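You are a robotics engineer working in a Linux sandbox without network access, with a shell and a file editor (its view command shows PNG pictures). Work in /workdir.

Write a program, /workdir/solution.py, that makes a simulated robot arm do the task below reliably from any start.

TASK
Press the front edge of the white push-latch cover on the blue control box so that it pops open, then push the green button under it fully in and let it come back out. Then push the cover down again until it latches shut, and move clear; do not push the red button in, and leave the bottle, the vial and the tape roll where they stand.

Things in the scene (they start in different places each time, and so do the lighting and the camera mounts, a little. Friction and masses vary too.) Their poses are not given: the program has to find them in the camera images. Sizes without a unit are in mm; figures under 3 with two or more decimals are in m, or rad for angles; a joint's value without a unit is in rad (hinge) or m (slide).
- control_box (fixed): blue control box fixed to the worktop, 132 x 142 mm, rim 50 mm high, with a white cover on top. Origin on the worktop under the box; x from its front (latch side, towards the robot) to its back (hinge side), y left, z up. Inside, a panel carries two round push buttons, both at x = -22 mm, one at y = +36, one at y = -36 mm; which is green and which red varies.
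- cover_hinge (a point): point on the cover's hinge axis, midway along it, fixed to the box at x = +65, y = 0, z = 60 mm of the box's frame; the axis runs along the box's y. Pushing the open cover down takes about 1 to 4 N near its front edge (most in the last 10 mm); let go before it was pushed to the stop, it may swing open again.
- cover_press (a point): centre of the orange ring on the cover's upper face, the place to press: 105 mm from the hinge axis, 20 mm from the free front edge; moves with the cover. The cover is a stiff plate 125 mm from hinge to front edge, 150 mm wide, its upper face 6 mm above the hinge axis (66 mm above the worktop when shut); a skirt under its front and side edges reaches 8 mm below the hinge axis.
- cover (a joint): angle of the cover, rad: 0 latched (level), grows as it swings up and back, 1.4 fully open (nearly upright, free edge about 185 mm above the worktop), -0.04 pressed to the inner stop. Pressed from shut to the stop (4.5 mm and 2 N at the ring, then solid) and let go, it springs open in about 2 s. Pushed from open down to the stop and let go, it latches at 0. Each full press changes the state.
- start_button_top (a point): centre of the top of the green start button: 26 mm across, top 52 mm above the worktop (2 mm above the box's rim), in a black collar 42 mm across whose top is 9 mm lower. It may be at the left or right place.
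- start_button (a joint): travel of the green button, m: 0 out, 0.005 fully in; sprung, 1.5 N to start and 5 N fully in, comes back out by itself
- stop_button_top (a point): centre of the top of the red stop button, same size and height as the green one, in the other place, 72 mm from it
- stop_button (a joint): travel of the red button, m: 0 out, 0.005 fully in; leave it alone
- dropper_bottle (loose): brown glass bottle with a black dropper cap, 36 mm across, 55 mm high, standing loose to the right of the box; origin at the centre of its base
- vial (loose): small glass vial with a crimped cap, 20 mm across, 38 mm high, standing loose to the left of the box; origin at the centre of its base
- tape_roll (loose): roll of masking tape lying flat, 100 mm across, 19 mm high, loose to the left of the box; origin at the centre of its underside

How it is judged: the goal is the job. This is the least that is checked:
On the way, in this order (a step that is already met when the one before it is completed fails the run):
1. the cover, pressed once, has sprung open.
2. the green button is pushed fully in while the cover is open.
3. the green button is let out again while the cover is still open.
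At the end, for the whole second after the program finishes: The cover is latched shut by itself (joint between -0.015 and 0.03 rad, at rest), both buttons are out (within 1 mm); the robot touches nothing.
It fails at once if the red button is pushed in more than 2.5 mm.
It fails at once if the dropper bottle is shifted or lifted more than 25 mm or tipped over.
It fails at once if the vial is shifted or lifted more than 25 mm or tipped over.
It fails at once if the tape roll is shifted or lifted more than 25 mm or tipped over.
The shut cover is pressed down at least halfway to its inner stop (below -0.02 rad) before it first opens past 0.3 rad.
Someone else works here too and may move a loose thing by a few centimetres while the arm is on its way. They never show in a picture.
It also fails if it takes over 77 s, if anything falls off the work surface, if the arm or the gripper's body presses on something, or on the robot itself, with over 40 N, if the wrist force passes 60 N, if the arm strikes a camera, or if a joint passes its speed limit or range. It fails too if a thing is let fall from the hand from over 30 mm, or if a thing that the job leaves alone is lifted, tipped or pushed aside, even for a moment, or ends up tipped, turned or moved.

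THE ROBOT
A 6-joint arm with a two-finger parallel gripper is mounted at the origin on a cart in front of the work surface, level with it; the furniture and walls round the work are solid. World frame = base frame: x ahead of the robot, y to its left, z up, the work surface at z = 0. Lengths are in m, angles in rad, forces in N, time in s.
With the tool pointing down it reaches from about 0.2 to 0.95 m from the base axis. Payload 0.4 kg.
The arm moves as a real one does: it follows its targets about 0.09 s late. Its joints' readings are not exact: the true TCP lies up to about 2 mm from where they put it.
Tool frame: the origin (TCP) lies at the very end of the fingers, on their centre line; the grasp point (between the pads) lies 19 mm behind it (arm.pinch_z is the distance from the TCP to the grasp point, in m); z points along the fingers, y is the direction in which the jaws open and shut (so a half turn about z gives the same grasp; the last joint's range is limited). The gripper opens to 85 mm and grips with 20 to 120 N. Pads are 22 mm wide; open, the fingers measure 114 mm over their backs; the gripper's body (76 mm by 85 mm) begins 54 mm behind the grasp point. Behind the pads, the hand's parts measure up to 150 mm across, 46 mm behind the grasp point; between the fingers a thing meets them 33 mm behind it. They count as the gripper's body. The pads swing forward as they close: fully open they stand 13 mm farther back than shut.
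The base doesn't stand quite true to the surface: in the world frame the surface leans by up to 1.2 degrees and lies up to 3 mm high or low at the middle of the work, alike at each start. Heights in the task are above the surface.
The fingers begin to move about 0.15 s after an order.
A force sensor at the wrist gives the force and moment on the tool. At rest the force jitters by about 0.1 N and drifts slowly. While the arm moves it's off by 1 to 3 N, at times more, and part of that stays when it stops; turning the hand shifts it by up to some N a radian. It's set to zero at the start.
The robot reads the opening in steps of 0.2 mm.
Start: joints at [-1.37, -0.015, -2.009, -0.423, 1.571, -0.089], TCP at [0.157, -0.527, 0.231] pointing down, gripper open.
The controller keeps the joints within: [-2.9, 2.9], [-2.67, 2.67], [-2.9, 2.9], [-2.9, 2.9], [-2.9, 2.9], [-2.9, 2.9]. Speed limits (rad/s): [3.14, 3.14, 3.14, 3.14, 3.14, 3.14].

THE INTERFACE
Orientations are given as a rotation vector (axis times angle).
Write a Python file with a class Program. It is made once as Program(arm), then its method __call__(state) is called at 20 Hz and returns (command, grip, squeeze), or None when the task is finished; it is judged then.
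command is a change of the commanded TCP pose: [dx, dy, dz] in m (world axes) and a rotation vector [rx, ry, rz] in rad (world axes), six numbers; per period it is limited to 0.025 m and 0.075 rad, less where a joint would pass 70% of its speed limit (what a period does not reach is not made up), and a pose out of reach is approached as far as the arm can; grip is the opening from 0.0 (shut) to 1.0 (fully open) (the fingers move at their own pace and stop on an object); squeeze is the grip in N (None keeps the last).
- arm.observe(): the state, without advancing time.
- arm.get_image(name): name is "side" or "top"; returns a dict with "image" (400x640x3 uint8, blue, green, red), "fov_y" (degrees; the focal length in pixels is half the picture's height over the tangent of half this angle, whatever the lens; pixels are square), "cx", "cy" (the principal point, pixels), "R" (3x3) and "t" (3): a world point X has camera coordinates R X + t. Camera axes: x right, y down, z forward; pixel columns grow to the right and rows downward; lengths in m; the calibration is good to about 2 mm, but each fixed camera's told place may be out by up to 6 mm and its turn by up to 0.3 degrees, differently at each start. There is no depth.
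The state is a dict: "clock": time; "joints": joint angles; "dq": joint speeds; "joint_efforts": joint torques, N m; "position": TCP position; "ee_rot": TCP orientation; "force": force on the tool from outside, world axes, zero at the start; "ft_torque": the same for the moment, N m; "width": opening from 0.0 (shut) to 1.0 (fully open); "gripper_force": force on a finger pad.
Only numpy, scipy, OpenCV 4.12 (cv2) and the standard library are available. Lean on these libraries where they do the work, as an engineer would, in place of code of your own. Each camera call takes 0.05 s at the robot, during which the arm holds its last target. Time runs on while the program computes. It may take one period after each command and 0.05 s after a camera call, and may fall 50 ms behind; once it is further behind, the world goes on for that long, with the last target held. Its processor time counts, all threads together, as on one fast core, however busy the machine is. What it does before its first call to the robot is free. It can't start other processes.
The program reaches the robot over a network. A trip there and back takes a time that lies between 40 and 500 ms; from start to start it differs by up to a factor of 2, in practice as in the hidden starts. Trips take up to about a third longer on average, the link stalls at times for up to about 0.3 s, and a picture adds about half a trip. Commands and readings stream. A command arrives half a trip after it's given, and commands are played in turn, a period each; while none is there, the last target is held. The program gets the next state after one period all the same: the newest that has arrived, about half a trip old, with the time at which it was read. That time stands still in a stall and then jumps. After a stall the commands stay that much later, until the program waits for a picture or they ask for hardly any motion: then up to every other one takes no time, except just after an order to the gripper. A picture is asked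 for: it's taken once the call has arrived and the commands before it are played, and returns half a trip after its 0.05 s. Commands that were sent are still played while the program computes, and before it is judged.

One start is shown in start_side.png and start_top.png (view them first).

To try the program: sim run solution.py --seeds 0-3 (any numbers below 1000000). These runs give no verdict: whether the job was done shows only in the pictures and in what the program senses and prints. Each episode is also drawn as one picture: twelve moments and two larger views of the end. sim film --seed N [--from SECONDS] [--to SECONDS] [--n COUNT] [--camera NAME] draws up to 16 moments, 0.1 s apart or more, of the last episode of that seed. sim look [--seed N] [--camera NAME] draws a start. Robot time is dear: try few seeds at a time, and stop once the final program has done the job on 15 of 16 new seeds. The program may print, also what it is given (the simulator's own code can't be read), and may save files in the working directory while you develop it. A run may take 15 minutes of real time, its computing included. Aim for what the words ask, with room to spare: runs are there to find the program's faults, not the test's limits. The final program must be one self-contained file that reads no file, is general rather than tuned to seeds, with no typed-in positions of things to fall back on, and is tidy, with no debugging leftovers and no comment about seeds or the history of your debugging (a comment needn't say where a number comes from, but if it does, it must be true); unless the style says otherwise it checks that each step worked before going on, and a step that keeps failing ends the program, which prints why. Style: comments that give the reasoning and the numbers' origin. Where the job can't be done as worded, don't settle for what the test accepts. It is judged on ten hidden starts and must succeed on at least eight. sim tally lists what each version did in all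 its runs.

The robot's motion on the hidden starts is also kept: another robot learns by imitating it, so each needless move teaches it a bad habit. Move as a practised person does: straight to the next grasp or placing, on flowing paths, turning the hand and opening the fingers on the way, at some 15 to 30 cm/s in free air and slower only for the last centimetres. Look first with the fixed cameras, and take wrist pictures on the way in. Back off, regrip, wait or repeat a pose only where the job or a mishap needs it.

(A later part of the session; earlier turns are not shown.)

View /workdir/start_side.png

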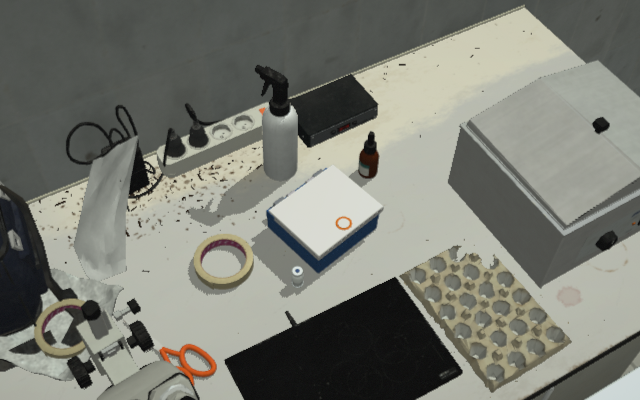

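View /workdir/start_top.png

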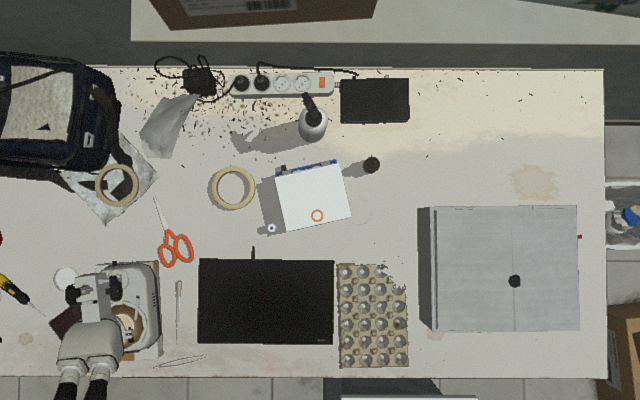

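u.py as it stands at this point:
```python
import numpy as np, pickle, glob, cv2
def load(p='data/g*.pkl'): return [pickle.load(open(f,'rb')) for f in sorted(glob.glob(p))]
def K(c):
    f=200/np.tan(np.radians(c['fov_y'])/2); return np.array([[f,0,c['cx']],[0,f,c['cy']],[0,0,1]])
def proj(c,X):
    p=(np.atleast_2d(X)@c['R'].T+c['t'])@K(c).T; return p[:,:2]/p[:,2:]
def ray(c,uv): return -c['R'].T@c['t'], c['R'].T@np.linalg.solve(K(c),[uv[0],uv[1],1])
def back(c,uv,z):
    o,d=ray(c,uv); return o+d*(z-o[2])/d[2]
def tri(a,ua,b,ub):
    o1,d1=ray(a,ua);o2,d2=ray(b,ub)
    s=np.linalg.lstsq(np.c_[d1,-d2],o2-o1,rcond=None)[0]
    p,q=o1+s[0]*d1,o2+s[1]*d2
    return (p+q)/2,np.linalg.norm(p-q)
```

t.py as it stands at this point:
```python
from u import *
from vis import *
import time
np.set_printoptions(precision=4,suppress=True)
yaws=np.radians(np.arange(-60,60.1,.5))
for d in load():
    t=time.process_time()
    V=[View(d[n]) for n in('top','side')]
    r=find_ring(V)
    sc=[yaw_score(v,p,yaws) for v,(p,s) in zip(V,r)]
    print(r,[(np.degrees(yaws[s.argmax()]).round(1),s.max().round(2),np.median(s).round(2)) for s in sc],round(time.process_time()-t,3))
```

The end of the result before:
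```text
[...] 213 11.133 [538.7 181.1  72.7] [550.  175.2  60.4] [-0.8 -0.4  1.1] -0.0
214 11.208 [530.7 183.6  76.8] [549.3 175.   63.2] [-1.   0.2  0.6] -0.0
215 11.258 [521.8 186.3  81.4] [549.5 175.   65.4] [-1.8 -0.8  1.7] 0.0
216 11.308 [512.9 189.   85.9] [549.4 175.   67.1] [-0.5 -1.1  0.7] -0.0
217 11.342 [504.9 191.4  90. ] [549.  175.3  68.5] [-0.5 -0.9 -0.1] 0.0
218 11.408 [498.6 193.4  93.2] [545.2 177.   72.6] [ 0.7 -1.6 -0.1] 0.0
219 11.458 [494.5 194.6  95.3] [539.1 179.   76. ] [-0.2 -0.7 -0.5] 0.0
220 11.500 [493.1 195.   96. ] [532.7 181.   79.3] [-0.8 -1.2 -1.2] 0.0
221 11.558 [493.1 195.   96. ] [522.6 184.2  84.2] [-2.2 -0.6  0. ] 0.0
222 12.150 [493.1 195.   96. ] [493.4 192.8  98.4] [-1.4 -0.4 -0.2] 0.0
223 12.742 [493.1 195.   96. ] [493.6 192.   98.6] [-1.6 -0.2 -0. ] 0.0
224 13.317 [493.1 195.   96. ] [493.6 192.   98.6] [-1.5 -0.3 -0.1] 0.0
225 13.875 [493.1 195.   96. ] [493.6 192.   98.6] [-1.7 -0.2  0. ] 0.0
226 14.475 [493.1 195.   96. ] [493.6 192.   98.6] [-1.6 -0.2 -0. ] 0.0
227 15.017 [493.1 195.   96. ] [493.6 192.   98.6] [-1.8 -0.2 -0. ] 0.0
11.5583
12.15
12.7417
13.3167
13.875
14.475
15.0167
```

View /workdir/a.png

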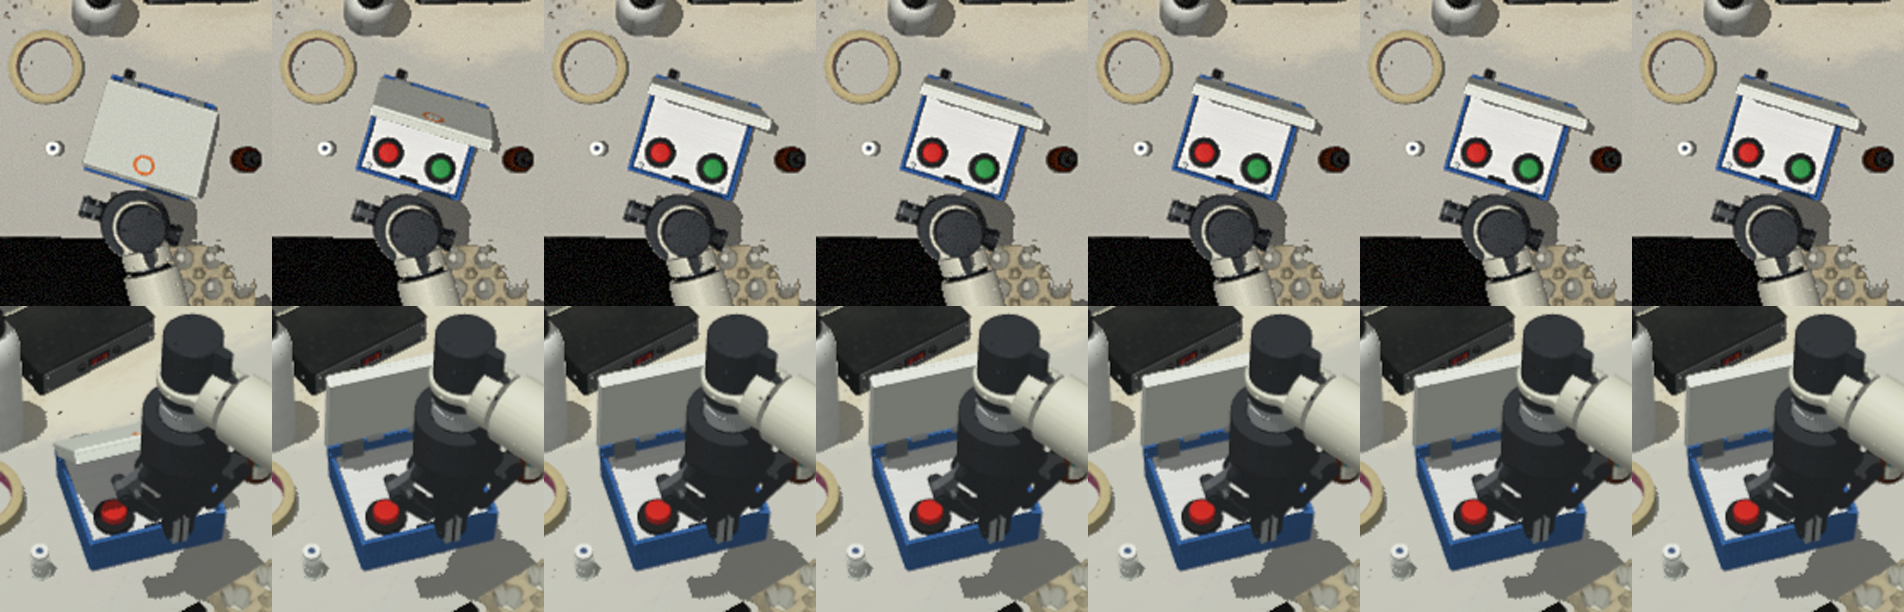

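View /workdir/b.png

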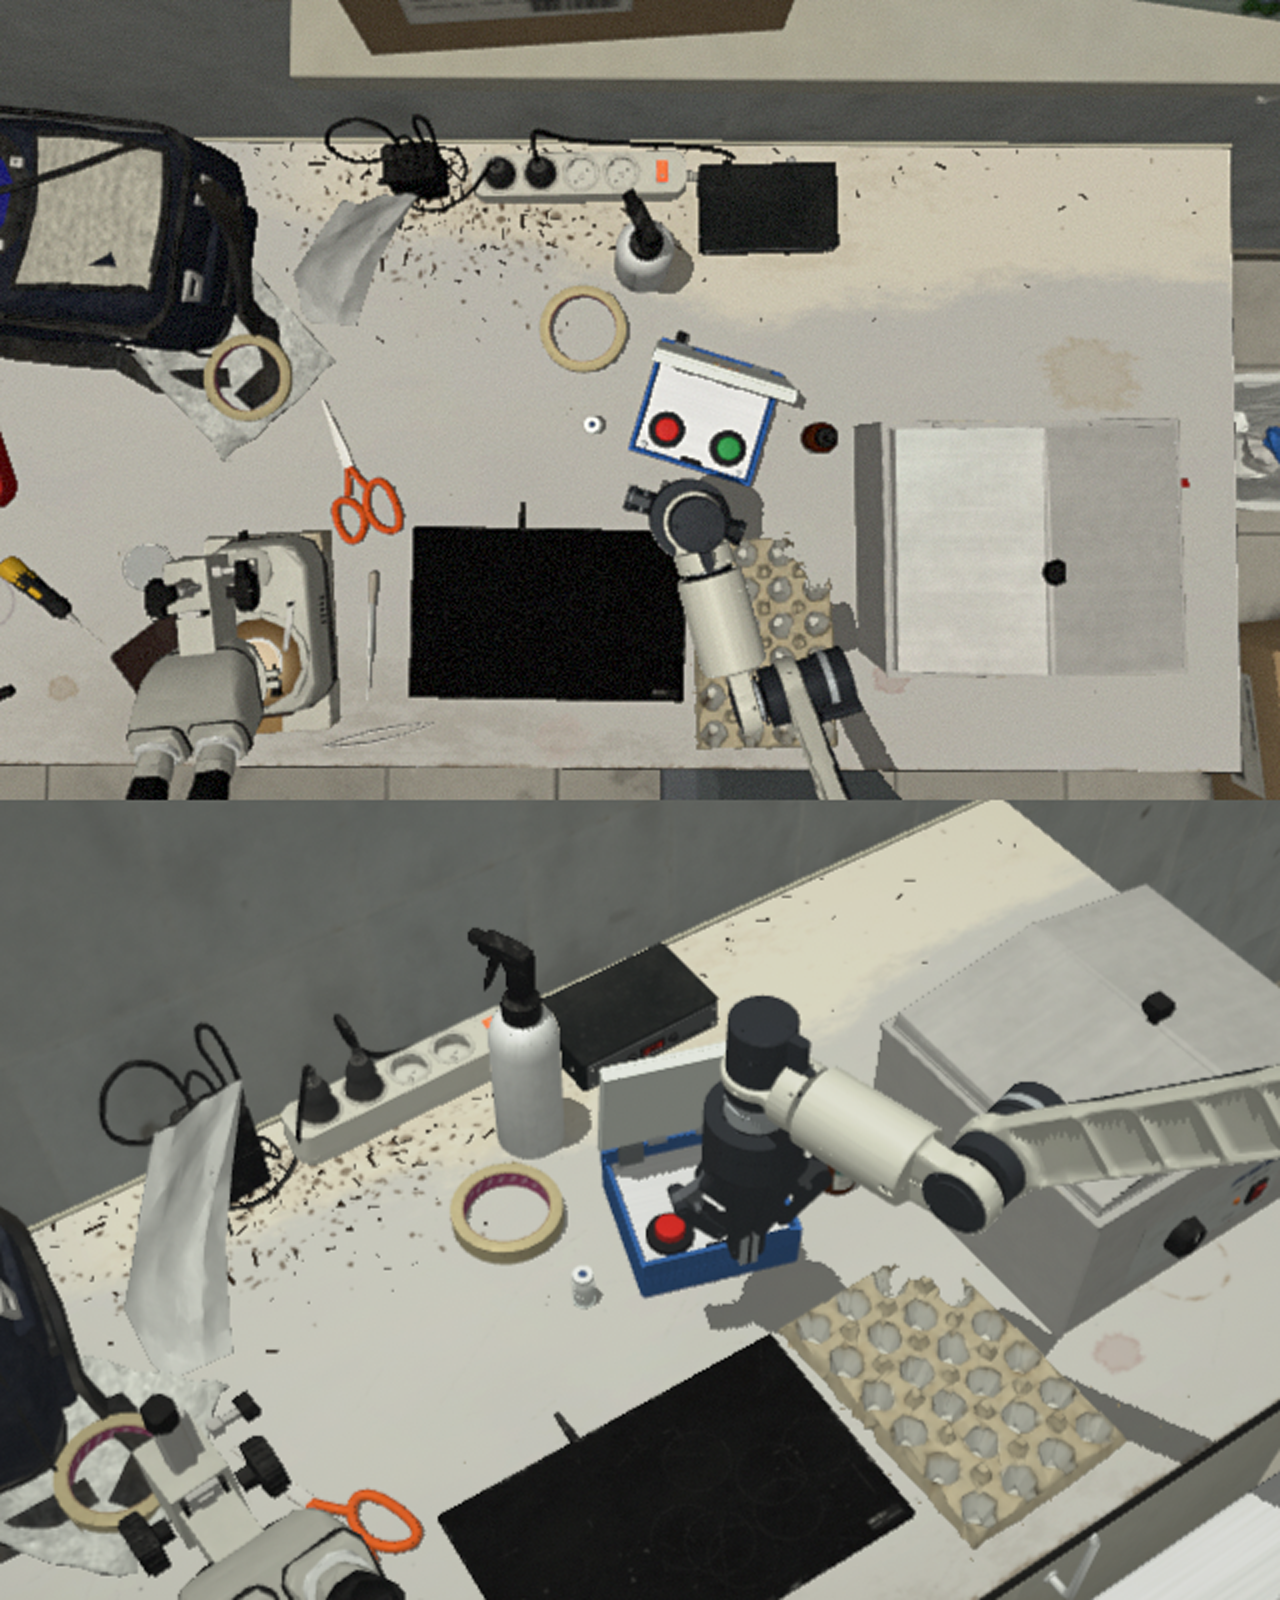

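```bash
cd /workdir; cat > solution.py <<'E'
"""Open a push-latch cover, push the green button under it, and latch the cover again.

The shut fingertips do all three pushes with the hand pointing down and its jaws
along the hinge, so that its narrow side faces the open cover. The two fixed
cameras give the box's place and heading; its height is found by touch.

Lengths are in m, angles in rad, forces in N. "Box frame" is the task's: origin
on the worktop under the box, x towards the hinge, y left, z up.
"""
from collections import deque

import cv2
import numpy as np
from scipy.interpolate import BSpline
from scipy.spatial.transform import Rotation

# ---- The box and the hand, from the task description (box frame) ----
HINGE = np.array([0.065, 0.0, 0.060])
COVER_LENGTH, COVER_HALF_WIDTH = 0.125, 0.075
COVER_FACE, COVER_SKIRT = 0.006, -0.008     # above the hinge axis
COVER_OPEN = 1.4
COVER_STROKE = 0.0045                       # at the ring, from latched to the stop
RING_ARM = 0.105                            # from the hinge axis to the ring
RING = HINGE + [-RING_ARM, 0.0, COVER_FACE]
BUTTON_TOPS = np.array([[-0.022, 0.036, 0.052], [-0.022, -0.036, 0.052]])
BUTTON_STROKE = 0.005
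PAD_HALF_WIDTH = 0.011
# Worktop 3 mm high or low, 2 mm for its lean across the work, 2 mm for the joint readings.
HEIGHT_DOUBT = 0.007

# ---- Seeing ----
RING_RADIUS = 0.012     # middle of the orange line, measured in the pictures
RING_MATCH = 0.7        # correlation; the ring gives over 0.9
EDGE_MATCH = 0.3        # on edge_strength's scale of 0 to 1
# From this angle on, the skirt is 12 mm behind the gripper's body (38 mm half
# width) when the hand is over a button.
OPEN_ENOUGH = 1.33
OPENING_TIME = 5.0      # the cover should need about 2 s

# ---- Moving ----
PERIOD = 0.05
FREE_SPEED = 0.28
COVER_SPEED = 0.18      # the swing over the cover and down with it
CREEP_SPEED = 0.015
ACCELERATION = 0.8      # m/s^2, along the path and across it
TAPER_TIME = 0.12       # a landing sheds its speed with this time constant
# The tallest thing on the way to the box, the grey case, triangulates to 0.24 m.
CRUISE_HEIGHT = 0.30
# Box frame. Here the fingers are outside the cover's swing (it reaches x = -0.060)
# and the wrist leaves the top camera a view of the buttons.
WAIT_SPOT = np.array([-0.100, 0.0, 0.100])
# Box frame. Farther off, since the ring must show too and the job ends here.
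CLEAR_SPOT = np.array([-0.125, 0.0, 0.150])

# ---- Pressing ----
# Measured: against a stop the force rises by about 10 N for each mm that the target
# leads the reading, and a command shows in the readings some 0.3 s later. So a press
# is bounded by its lead, which holds however late the readings come.
SEEK_LEAD = 0.003       # less than the cover's soft stroke, so the touch is felt in time
PRESS_LEAD = 0.0012     # about 12 N on the stop
LEAD_GROWTH = 0.0006    # m/s, in case the arm is softer than that
TOUCH_FORCE = 1.0       # half of what the cover pushes back with
SOLID_FORCE = 8.0       # above every spring in the job (5 N at most)
BUMP_FORCE = 20.0       # on a free path; the sensor's own error there is 1 to 3 N
# The rim is 3 mm above the button's stop and the collar 4 mm below it.
STOP_TOLERANCE = 0.002
TRIES = 3

UP = np.array([0.0, 0.0, 1.0])


class Failure(Exception):
    """The job cannot go on; the message says why."""


class Box:
    """The box's pose, given by where its ring is and which way it faces."""

    def __init__(self, ring, yaw):
        self.ring, self.yaw = ring, yaw
        self.turn = Rotation.from_euler("z", yaw)

    def world(self, points):
        return (np.asarray(points) - RING) @ self.turn.as_matrix().T + self.ring


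def on_cover(angle, along, across, above):
    """Box-frame points of the cover at `angle`, measured from the middle of its hinge."""
    c, s = np.cos(angle), np.sin(angle)
    parts = np.broadcast_arrays(above * s - along * c, across, along * s + above * c)
    return HINGE + np.stack(parts, axis=-1)


class View:
    """One picture with its calibration."""

    def __init__(self, shot):
        self.image = shot["image"].astype(np.float32)
        self.R, self.t = np.asarray(shot["R"]), np.asarray(shot["t"])
        self.focal = self.image.shape[0] / 2 / np.tan(np.radians(shot["fov_y"]) / 2)
        self.centre = np.array([shot["cx"], shot["cy"]])

    def project(self, points):
        camera = points @ self.R.T + self.t
        return self.focal * camera[..., :2] / camera[..., 2:] + self.centre

    def colours(self, pixels):
        """Blue, green and red at a two-dimensional array of pixel positions."""
        return cv2.remap(self.image, pixels.astype(np.float32), None, cv2.INTER_LINEAR,
                         borderMode=cv2.BORDER_REPLICATE)

    def edge_strength(self, starts, ends):
        """How clearly each of n straight world edges shows, from 0 to 1.

        The contrast saturates softly, so that white on pale grey counts nearly
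        as much as white on blue and a dark neighbour cannot draw a fit away.
        """
        a, b = self.project(starts)[:, None], self.project(ends)[:, None]
        pixels = a + np.linspace(0.1, 0.9, 24)[:, None] * (b - a)
        normal = (b - a)[..., ::-1] * [1, -1] / np.linalg.norm(b - a, axis=-1, keepdims=True)
        step = np.linalg.norm(self.colours(pixels + normal) - self.colours(pixels - normal), axis=-1)
        return (step / (step + 40.0)).mean(axis=1)


def ring_map(view, xs, ys):
    """Correlation with an orange ring, over a grid at the height of the shut cover."""
    grid = np.stack(np.broadcast_arrays(xs[:, None], ys[None, :], RING[2]), axis=-1)
    blue, green, red = cv2.split(view.colours(view.project(grid)))
    orange = (red - blue) / (red + green + blue + 30)   # 30 keeps noise in black areas down
    cell = xs[1] - xs[0]
    half = round(1.5 * RING_RADIUS / cell)
    radius = cell * np.hypot(*np.mgrid[-half:half + 1, -half:half + 1])
    ring = np.exp(-0.5 * ((radius - RING_RADIUS) / 0.002) ** 2).astype(np.float32)
    return np.pad(cv2.matchTemplate(orange, ring, cv2.TM_CCOEFF_NORMED), half)


def ring_near(view, guess):
    """The ring's centre within 2 cm of `guess`, or None if it does not show there."""
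    span = np.linspace(-0.040, 0.040, 81)
    xs, ys = guess[0] + span, guess[1] + span
    _, match, _, (j, i) = cv2.minMaxLoc(ring_map(view, xs, ys))
    return np.array([xs[i], ys[j], RING[2]]) if match > RING_MATCH else None


def find_box(views):
    """The shut box as each view has it, or None.

    The views differ by their calibration errors, up to about 15 mm. Later
    pictures are read against their own camera's pose, where that error cancels.
    """
    # Search all of the arm's reach ahead. Orange things at other heights, such as
    # scissor handles, land in different places in the two views and drop out.
    xs, ys = np.arange(0.2, 0.95, 0.0025), np.arange(-0.6, 0.6, 0.0025)
    maps = [cv2.dilate(ring_map(view, xs, ys), np.ones((9, 9))) for view in views]
    j, i = cv2.minMaxLoc(np.minimum(*maps))[3]
    rings = [ring_near(view, (xs[i], ys[j])) for view in views]
    if any(ring is None for ring in rings):
        return None

    # Turn the cover's outline about the ring until it lies on the pictures' edges.
    yaws = np.radians(np.arange(-90.0, 90.1, 0.5))
    corners = on_cover(0.0, COVER_LENGTH * np.array([0, 0, 1, 1]),
                       COVER_HALF_WIDTH * np.array([1, -1, -1, 1]), COVER_FACE)
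    outlines = (corners - RING) @ Rotation.from_euler("z", -yaws).as_matrix()
    starts, ends = outlines.reshape(-1, 3), np.roll(outlines, 1, axis=1).reshape(-1, 3)
    fit = np.mean([view.edge_strength(ring + starts, ring + ends).reshape(-1, 4)
                   for view, ring in zip(views, rings)], axis=(0, 2))
    if fit.max() < EDGE_MATCH:
        return None
    return [Box(ring, yaws[fit.argmax()]) for ring in rings]


def cover_is_shut(view, box):
    """Whether the ring lies where it did at the start, to a pixel and a half."""
    ring = ring_near(view, box.ring)
    return ring is not None and np.linalg.norm(ring - box.ring) < 0.003


def cover_is_open(view, box):
    """Whether the two long edges of the front skirt show where a raised cover has them."""
    angles = np.arange(0.0, COVER_OPEN + 0.05, 0.01)
    fit = np.mean([view.edge_strength(box.world(on_cover(angles, COVER_LENGTH, COVER_HALF_WIDTH, above)),
                                      box.world(on_cover(angles, COVER_LENGTH, -COVER_HALF_WIDTH, above)))
                   for above in (COVER_FACE, COVER_SKIRT)], axis=0)
    # Only the last part of the swing is searched: earlier angles put the edges
    # on the buttons and the rim, which would match as well.
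    fit[angles < 1.1] = 0.0
    return fit.max() > EDGE_MATCH and angles[fit.argmax()] >= OPEN_ENOUGH


def green_button(view, box):
    """Box-frame top of the green button, or None unless a green and a red one both show."""
    span = np.linspace(-0.006, 0.006, 5)    # well inside the 13 mm radius
    patch = np.array([[x, y, 0.0] for x in span for y in span])
    colours = view.colours(view.project(box.world(BUTTON_TOPS[:, None] + patch)))
    _, green, red = np.median(colours, axis=1).T
    greenness = (green - red) / (green + red + 1)
    if greenness.max() > 0.12 and greenness.min() < -0.12:  # white and grey give about 0
        return BUTTON_TOPS[greenness.argmax()]
    return None


def timed_path(controls, speed, landing):
    """Points one period apart on a smooth curve inside the polygon `controls`.

    The path starts from rest. It ends at rest or, if `landing`, tapers to the
    creep speed so that a press follows without a stop.
    """
    degree = min(3, len(controls) - 1)
    knots = np.r_[[0.0] * degree, np.linspace(0, 1, len(controls) - degree + 1), [1.0] * degree]
    curve, u = BSpline(knots, controls, degree), np.linspace(0, 1, 500)
    points, d1, d2 = curve(u), curve(u, 1), curve(u, 2)
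    s = np.r_[0.0, np.cumsum(np.linalg.norm(np.diff(points, axis=0), axis=1))]
    curvature = np.linalg.norm(np.cross(d1, d2), axis=1) / np.linalg.norm(d1, axis=1) ** 3
    limit = np.minimum(speed, np.sqrt(ACCELERATION / (curvature + 1e-9)))
    limit[0] = 0.0
    if landing:
        limit = np.minimum(limit, CREEP_SPEED + (s[-1] - s) / TAPER_TIME)
    else:
        limit[-1] = 0.0
    # v^2 may change by at most 2 a ds, looking both back and ahead.
    ramp = 2 * ACCELERATION * s
    after = np.minimum.accumulate(limit ** 2 - ramp) + ramp
    before = np.minimum.accumulate((limit ** 2 + ramp)[::-1])[::-1] - ramp
    v = np.sqrt(np.maximum(np.minimum(after, before), 0.0))
    times = np.r_[0.0, np.cumsum(2 * np.diff(s) / (v[1:] + v[:-1]))]
    ticks = np.linspace(0, times[-1], int(np.ceil(times[-1] / PERIOD)) + 1)[1:]
    return curve(np.interp(ticks, times, u))


def closing_arc():
    """Box-frame TCP points that take the cover from open to level, ending over the ring.

    With the hand upright, the fingertips' edge nearest the robot does the pushing.
    It meets the cover level with the ring, 20 mm below the free edge, and slides
    outwards by half a pad, which leaves the tips centred on the ring.
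    """
    angles = np.linspace(COVER_OPEN, 0.0, 8)
    along = RING_ARM + PAD_HALF_WIDTH * (1 - angles / COVER_OPEN)
    return on_cover(angles, along, 0.0, COVER_FACE) + [PAD_HALF_WIDTH, 0.0, 0.0]


class Program:
    """The job is one generator, which yields a command each period."""

    def __init__(self, arm):
        self.arm = arm
        self.state = None
        self.target = None          # commanded TCP position, in the readings' terms
        self.highest = -np.inf      # highest TCP reading so far
        self.free_force = np.zeros(3)
        self.box = None             # best estimate, to move by
        self.seen = None            # the box as the top and the side camera have it
        self.job = self.run()

    def __call__(self, state):
        self.state = state
        self.highest = max(self.highest, state["position"][2])
        command = next(self.job, None)
        # The fingers shut on the way to the box and stay shut; 40 N holds them firm.
        return None if command is None else (command, 0.0, 40.0)

    def run(self):
        self.target = np.array(self.state["position"])
        try:
            self.locate_box()
            yield from self.go_to_box()
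            button = yield from self.open_cover()
            yield from self.push_button(button)
            yield from self.shut_cover()
            print("Done: green button pushed, cover latched.")
        except Failure as failure:
            print(f"Stopped: {failure}")
            if self.box is not None:
                # Take any load off by ending just above where the hand really is.
                goal = self.state["position"] + 0.02 * UP
                for point in timed_path([self.target, goal], COVER_SPEED, landing=False):
                    yield self.step(point)

    # ---- The steps of the job ----

    def locate_box(self):
        for _ in range(TRIES):
            self.seen = find_box([self.look("top"), self.look("side")])
            if self.seen:
                # The side camera looks down at about 50 degrees, which stretches its
                # errors and adds the doubt about the height, so it counts for less.
                top, side = self.seen
                self.box = Box(0.6 * top.ring + 0.4 * side.ring, top.yaw)
                return
        raise Failure("the cameras do not show a shut cover with an orange ring.")

    def go_to_box(self):
        """One arch over the clutter to just above the ring, turning the hand on the way."""
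        start, goal = self.target, self.box.ring + HEIGHT_DOUBT * UP
        cruise = start + np.array([0.15, 0.35, 0.55, 0.75, 0.97])[:, None] * (goal - start)
        cruise[:, 2] = CRUISE_HEIGHT
        hand = self.box.turn * Rotation.from_euler("x", np.pi)
        turn = (hand * Rotation.from_rotvec(self.state["ee_rot"]).inv()).as_rotvec()
        yield from self.follow([*cruise, goal + 0.10 * UP, goal], FREE_SPEED, landing=True, turn=turn)
        # Commands are relative, and the controller's first target was measured to lie some
        # 3 mm off the first reading. On the level stretch the lag does not affect the
        # height, so the difference there is the offset, which the presses need to know.
        self.target[2] += self.highest - max(CRUISE_HEIGHT, start[2])

    def open_cover(self):
        """Press the ring until the cover is up; return the green button's top (box frame)."""
        for attempt in range(TRIES):
            if attempt:
                yield from self.land_on(self.box.ring + 0.002 * UP)
                yield from self.press(self.box.ring[2] - COVER_STROKE)
            else:
                stop = yield from self.press(RING[2] - COVER_STROKE + HEIGHT_DOUBT, seek=True)
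                self.box.ring[2] = stop + COVER_STROKE  # every later height follows from this
            yield from self.draw_back(WAIT_SPOT)
            button = yield from self.watch_cover()
            if button is not None:
                return button
        raise Failure(f"the cover stayed shut after {TRIES} presses.")

    def push_button(self, button):
        """Push the button onto its stop; the caller's next move lets it out."""
        stop = self.box.world(button)[2] - BUTTON_STROKE
        # A miss would come from a camera's error, so further tries trust each one alone.
        for box in [self.box, *self.seen]:
            above = np.r_[box.world(button)[:2], stop + BUTTON_STROKE + 0.002]
            yield from self.land_on(above)
            reached = yield from self.press(stop)
            if abs(reached - stop) < STOP_TOLERANCE:
                return
        raise Failure(f"the green button was not pushed home: the fingers stopped "
                      f"{1000 * (reached - stop):+.1f} mm from its stop.")

    def shut_cover(self):
        """Rise, reach over the cover, swing it down onto its stop and see that it stays."""
        stop = self.box.ring[2] - COVER_STROKE
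        # The open cover's edge spans x = 0.036 to 0.050 at z = 0.184. This loop keeps the
        # fingertips some 10 mm from it, the most the cameras should be out, and goes no
        # farther back than that because a spray bottle stands behind the box.
        loop = [[-0.015, 0.0, 0.205], [0.035, 0.0, 0.214], [0.080, 0.0, 0.208], [0.080, 0.0, 0.166]]
        swing = self.box.world(np.vstack([loop, closing_arc()]))
        for _ in range(TRIES):
            rise = [self.target + 0.03 * UP, self.target + 0.09 * UP]
            yield from self.follow([*rise, *swing], COVER_SPEED, landing=True)
            # The cover is already pushing back, so the force cannot be zeroed here.
            reached = yield from self.press(stop, zero=False)
            yield from self.draw_back(CLEAR_SPOT)
            if (yield from self.watch_cover()) is None:
                return
        raise Failure(f"the cover sprang open again {TRIES} times; the last push ended "
                      f"{1000 * (reached - stop):+.1f} mm from its stop.")

    # ---- Looking ----

    def look(self, camera):
        return View(self.arm.get_image(camera))

    def watch_cover(self):
        """Wait for the released cover: the green button's top once it is open, None if shut.

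        Drawing back takes over half a second, in which an unlatched cover rises visibly.
        """
        deadline = self.state["clock"] + OPENING_TIME
        while self.state["clock"] < deadline:
            view = self.look("top")
            if cover_is_shut(view, self.seen[0]):
                return None
            button = green_button(view, self.seen[0])
            if button is not None and cover_is_open(view, self.seen[0]):
                return button
            yield self.step(self.target)
        raise Failure("the cover shows neither shut nor fully open over a green and a red button.")

    # ---- Moving ----

    def step(self, point, turn=(0.0, 0.0, 0.0)):
        command = np.r_[point - self.target, turn]
        self.target = np.array(point)
        return command

    def follow(self, controls, speed, landing, turn=np.zeros(3)):
        """Move from the present target along `controls`, turning the hand by `turn`."""
        start = self.target
        points = timed_path([start, *controls], speed, landing)
        # The turn eases in and out, and is over before the last fifth of the move.
        phase = np.minimum(np.linspace(0, 1.25, len(points) + 1), 1.0)
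        for point, share in zip(points, np.diff(0.5 - 0.5 * np.cos(np.pi * phase))):
            # Near the start the readings may still show the press before.
            under_way = np.linalg.norm(self.state["position"] - start) > 0.01
            if under_way and np.linalg.norm(self.state["force"] - self.free_force) > BUMP_FORCE:
                raise Failure("the hand ran into something.")
            yield self.step(point, share * turn)

    def land_on(self, goal):
        """Swing over to `goal`, arriving from straight above."""
        over = np.array([self.target, goal])
        over[0, :2] += 0.4 * (goal - self.target)[:2]
        over[:, 2] = max(self.target[2], goal[2] + 0.04)
        yield from self.follow([*over, goal + 0.02 * UP, goal], FREE_SPEED, landing=True)

    def draw_back(self, spot):
        """Lift off the cover, so as not to drag on it, and curve out of its swing."""
        yield from self.follow([self.target + 0.025 * UP, self.box.world(spot)], FREE_SPEED, landing=False)

    def press(self, stop, seek=False, zero=True):
        """Creep down until something solid is felt; return the height read there.

        The target may go as far as `stop` unchecked, and beyond only a short lead
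        ahead of the reading. With `seek`, `stop` is merely the highest that the
        cover's stop can be, and is put right when the cover is touched.
        """
        top = self.target[2]
        forces = deque(maxlen=5)
        lead = SEEK_LEAD if seek else PRESS_LEAD
        deadline = self.state["clock"] + 6.0    # the longest search takes about 2 s
        while self.state["clock"] < deadline:
            height = self.state["position"][2]
            # The sensor keeps an offset from each move: zero it while still in the air.
            if zero and height > top - 0.001:
                forces.append(self.state["force"])
                self.free_force = np.median(forces, axis=0)
            load = self.state["force"][2] - self.free_force[2]
            if load > SOLID_FORCE and height < top:
                return height
            if seek and load > TOUCH_FORCE and height < top:
                seek, stop, lead = False, height - COVER_STROKE, PRESS_LEAD
                # Coming straight down, the sideways offset of the readings shows as well.
                self.target[:2] = self.state["position"][:2]
            if height < top - 3 * HEIGHT_DOUBT:
                raise Failure("the fingers met nothing where they should have pressed.")
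            if not seek and self.target[2] <= stop:
                lead = min(lead + LEAD_GROWTH * PERIOD, SEEK_LEAD)
            room = self.target[2] - min(stop, height - lead)
            yield self.step(self.target - np.clip(room, 0.0, CREEP_SPEED * PERIOD) * UP)
        raise Failure("a press never came to a solid stop.")
E
cat > tail.py <<'E'

import pickle as _pk, time as _tm
_P=Program
class Program(_P):
    def __init__(s,arm):
        super().__init__(arm); s.log=[]; s.shots=[]; s.ev=[]
    def look(s,n):
        sh=s.arm.get_image(n); s.shots.append((s.arm.observe()['clock'],n,sh)); return View(sh)
    def press(s,stop,**k):
        t=s.state['clock']
        r=yield from super().press(stop,**k)
        print('press t %.2f-%.2f stop %.1f reached %.1f target %.1f'%(t,s.state['clock'],stop*1e3,r*1e3,s.target[2]*1e3),s.free_force.round(1))
        return r
    def __call__(s,st):
        c=super().__call__(st)
        s.log.append((st,s.target.copy()))
        if c is None:
            print('highest',round(s.highest*1e3,1),'seen',[(b.ring*1e3).round(1) for b in s.seen],np.degrees(s.box.yaw).round(1),'shots',[round(x[0],2) for x in s.shots])
            s.shots.append((0,'side',s.arm.get_image('side')))
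            _pk.dump((s.log,s.shots,[(b.ring,b.yaw) for b in [s.box,*s.seen]]),open('/workdir/data/r%d.pkl'%_tm.time_ns(),'wb'))
        return c
E
cat > t.py <<'E'
from u import *
import solution as S, time
np.set_printoptions(precision=3,suppress=True,linewidth=200)
for d in load():
    t=time.process_time()
    V=[S.View(d[n]) for n in('top','side')]
    b=S.find_box(V); t=time.process_time()-t
    print([x.ring for x in b],np.degrees(b[0].yaw).round(1),[np.degrees(S.find_box([v,v])[0].yaw).round(1) if S.find_box([v,v]) else None for v in V],round(t,3),S.cover_is_shut(V[0],b[0]),S.cover_is_open(V[0],b[0]),S.green_button(V[0],b[0]))
log,shots,ring,yaw=load('data/e*.pkl')[-1]
b=S.find_box([S.View(c) for c in shots[0][1]])
for t,sh in shots:
    v=S.View(sh[0]);print(t,S.cover_is_shut(v,b[0]),S.cover_is_open(v,b[0]),S.green_button(v,b[0]))
# path clearances
for ring in([.52,.13,.073],[.57,.13,.073],[.57,.28,.073]):
    start=np.array([.157,-.525,.229]);goal=np.array(ring)
    cr=start+np.array([0.15, 0.35, 0.55, 0.75, 0.97])[:,None]*(goal-start);cr[:,2]=.3
    P=S.timed_path([start,*cr,goal+.1*S.UP,goal],.28,True)
    print(len(P)*.05,P[::6].T)
loop = [[-0.015, 0.0, 0.205], [0.035, 0.0, 0.214], [0.080, 0.0, 0.208], [0.080, 0.0, 0.166]]
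s=np.array([-.022,.036,.046])
P=S.timed_path([s,s+.03*S.UP,s+.09*S.UP,*loop,*S.closing_arc()],.18,True)
print(np.c_[P,np.r_[0,np.linalg.norm(np.diff(P,axis=0),axis=1)*20]]*1000)
E
python3 t.py | sed 's/np.float..//g'
```

```text
[array([0.543, 0.26 , 0.066]), array([0.544, 0.251, 0.066])] 16.0 [(16.0), (16.5)] 1.614 True True None
[array([0.524, 0.149, 0.066]), array([0.526, 0.151, 0.066])] 3.0 [(3.5), (3.5)] 0.163 True False None
[array([0.538, 0.177, 0.066]), array([0.539, 0.185, 0.066])] -13.5 [(-14.5), (-13.0)] 0.128 True True None
[array([0.557, 0.174, 0.066]), array([0.545, 0.181, 0.066])] -16.5 [(-17.0), (-14.5)] 0.157 True True None
[array([0.563, 0.21 , 0.066]), array([0.564, 0.211, 0.066])] -13.0 [(-16.0), (-13.5)] 0.105 True True None
[array([0.56 , 0.248, 0.066]), array([0.559, 0.249, 0.066])] -7.5 [(-7.5), (-7.0)] 0.094 True True None
[array([0.547, 0.173, 0.066]), array([0.55 , 0.177, 0.066])] -4.0 [(-4.5), (-3.0)] 0.056 True True None
[array([0.554, 0.262, 0.066]), array([0.55 , 0.267, 0.066])] -9.5 [(-10.0), (-9.0)] 0.062 True True None
0 True True None
11.5583 False True None
12.15 False False [-0.022 -0.036  0.052]
12.7417 False True [-0.022 -0.036  0.052]
13.3167 False True [-0.022 -0.036  0.052]
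13.875 False True [-0.022 -0.036  0.052]
14.475 False True [-0.022 -0.036  0.052]
15.0167 False True [-0.022 -0.036  0.052]
3.8000000000000003 [[ 0.158  0.177  0.214  0.254  0.294  0.334  0.375  0.415  0.455  0.494  0.514  0.519  0.52 ]
 [-0.524 -0.489 -0.422 -0.35  -0.277 -0.205 -0.132 -0.059  0.013  0.082  0.119  0.129  0.13 ]
 [ 0.23   0.253  0.285  0.299  0.3    0.3    0.3    0.3    0.299  0.277  0.209  0.127  0.078]]
3.85 [[ 0.158  0.18   0.221  0.265  0.31   0.355  0.399  0.444  0.489  0.533  0.56   0.569  0.57 ]
 [-0.524 -0.489 -0.423 -0.353 -0.283 -0.212 -0.141 -0.07   0.001  0.071  0.115  0.128  0.13 ]
 [ 0.23   0.253  0.284  0.299  0.3    0.3    0.3    0.3    0.3    0.284  0.224  0.142  0.082]]
4.3 [[ 0.158  0.177  0.213  0.25   0.288  0.326  0.364  0.403  0.441  0.479  0.517  0.551  0.566  0.57   0.57 ]
 [-0.523 -0.486 -0.416 -0.344 -0.269 -0.195 -0.121 -0.046  0.028  0.103  0.177  0.242  0.272  0.28   0.28 ]
 [ 0.23   0.25   0.279  0.296  0.3    0.3    0.3    0.3    0.3    0.3    0.294  0.258  0.183  0.103  0.074]]
[[-22.     36.     47.453   0.   ]
 [-22.     35.999  49.957  50.07 ]
 [-21.999  35.994  54.791  96.69 ]
 [-21.994  35.968  61.629 136.757]
 [-21.977  35.882  70.193 171.291]
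 [-21.941  35.697  79.083 177.832]
 [-21.879  35.376  87.968 177.83 ]
 [-21.781  34.876  96.845 177.822]
 [-21.641  34.152 105.705 177.819]
 [-21.446  33.153 114.538 177.833]
 [-21.188  31.824 123.325 177.808]
 [-20.853  30.103 132.042 177.819]
 [-20.424  27.945 140.655 177.801]
 [-19.851  25.382 149.15  177.834]
 [-19.064  22.473 157.515 177.819]
 [-17.974  19.274 165.738 177.817]
 [-16.457  15.85  173.801 177.8  ]
 [-14.328  12.285 181.661 177.784]
 [-11.298   8.723 189.216 177.708]
 [ -7.022   5.512 196.064 173.766]
 [ -1.553   3.142 201.492 161.242]
 [  5.373   1.479 205.762 166.091]
 [ 13.64    0.498 208.797 177.229]
 [ 22.341   0.092 210.55  177.695]
 [ 31.191   0.001 211.375 177.778]
 [ 40.079   0.    211.563 177.799]
 [ 48.955   0.    211.091 177.78 ]
 [ 57.722   0.    209.649 177.697]
 [ 65.727   0.    206.855 169.559]
 [ 71.425   0.    203.06  136.929]
 [ 75.315   0.    198.162 125.087]
 [ 77.938   0.    191.51  143.011]
 [ 78.955   0.    183.365 164.175]
 [ 78.177   0.    175.628 155.511]
 [ 76.125   0.    170.159 116.82 ]
 [ 73.081   0.    166.894  89.291]
 [ 68.41    0.    165.026 100.604]
 [ 61.536   0.    164.038 138.899]
 [ 52.974   0.    162.802 173.008]
 [ 44.255   0.    161.07  177.799]
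 [ 35.696   0.    158.671 177.778]
 [ 27.366   0.    155.567 177.778]
 [ 19.324   0.    151.781 177.778]
 [ 11.622   0.    147.344 177.779]
 [  4.309   0.    142.29  177.78 ]
 [ -2.567   0.    136.657 177.78 ]
 [ -8.963   0.    130.484 177.78 ]
 [-14.838   0.    123.813 177.777]
 [-20.109   0.    116.657 177.771]
 [-24.768   0.    109.086 177.774]
 [-28.877   0.    101.204 177.789]
 [-32.323   0.     93.011 177.764]
 [-35.082   0.     84.888 171.568]
 [-36.972   0.     78.349 136.148]
 [-38.204   0.     73.613  97.853]
 [-38.969   0.     70.478  64.545]
 [-39.45    0.     68.422  42.234]
 [-39.762   0.     67.059  27.965]
 [-40.      0.     66.     21.708]]
```

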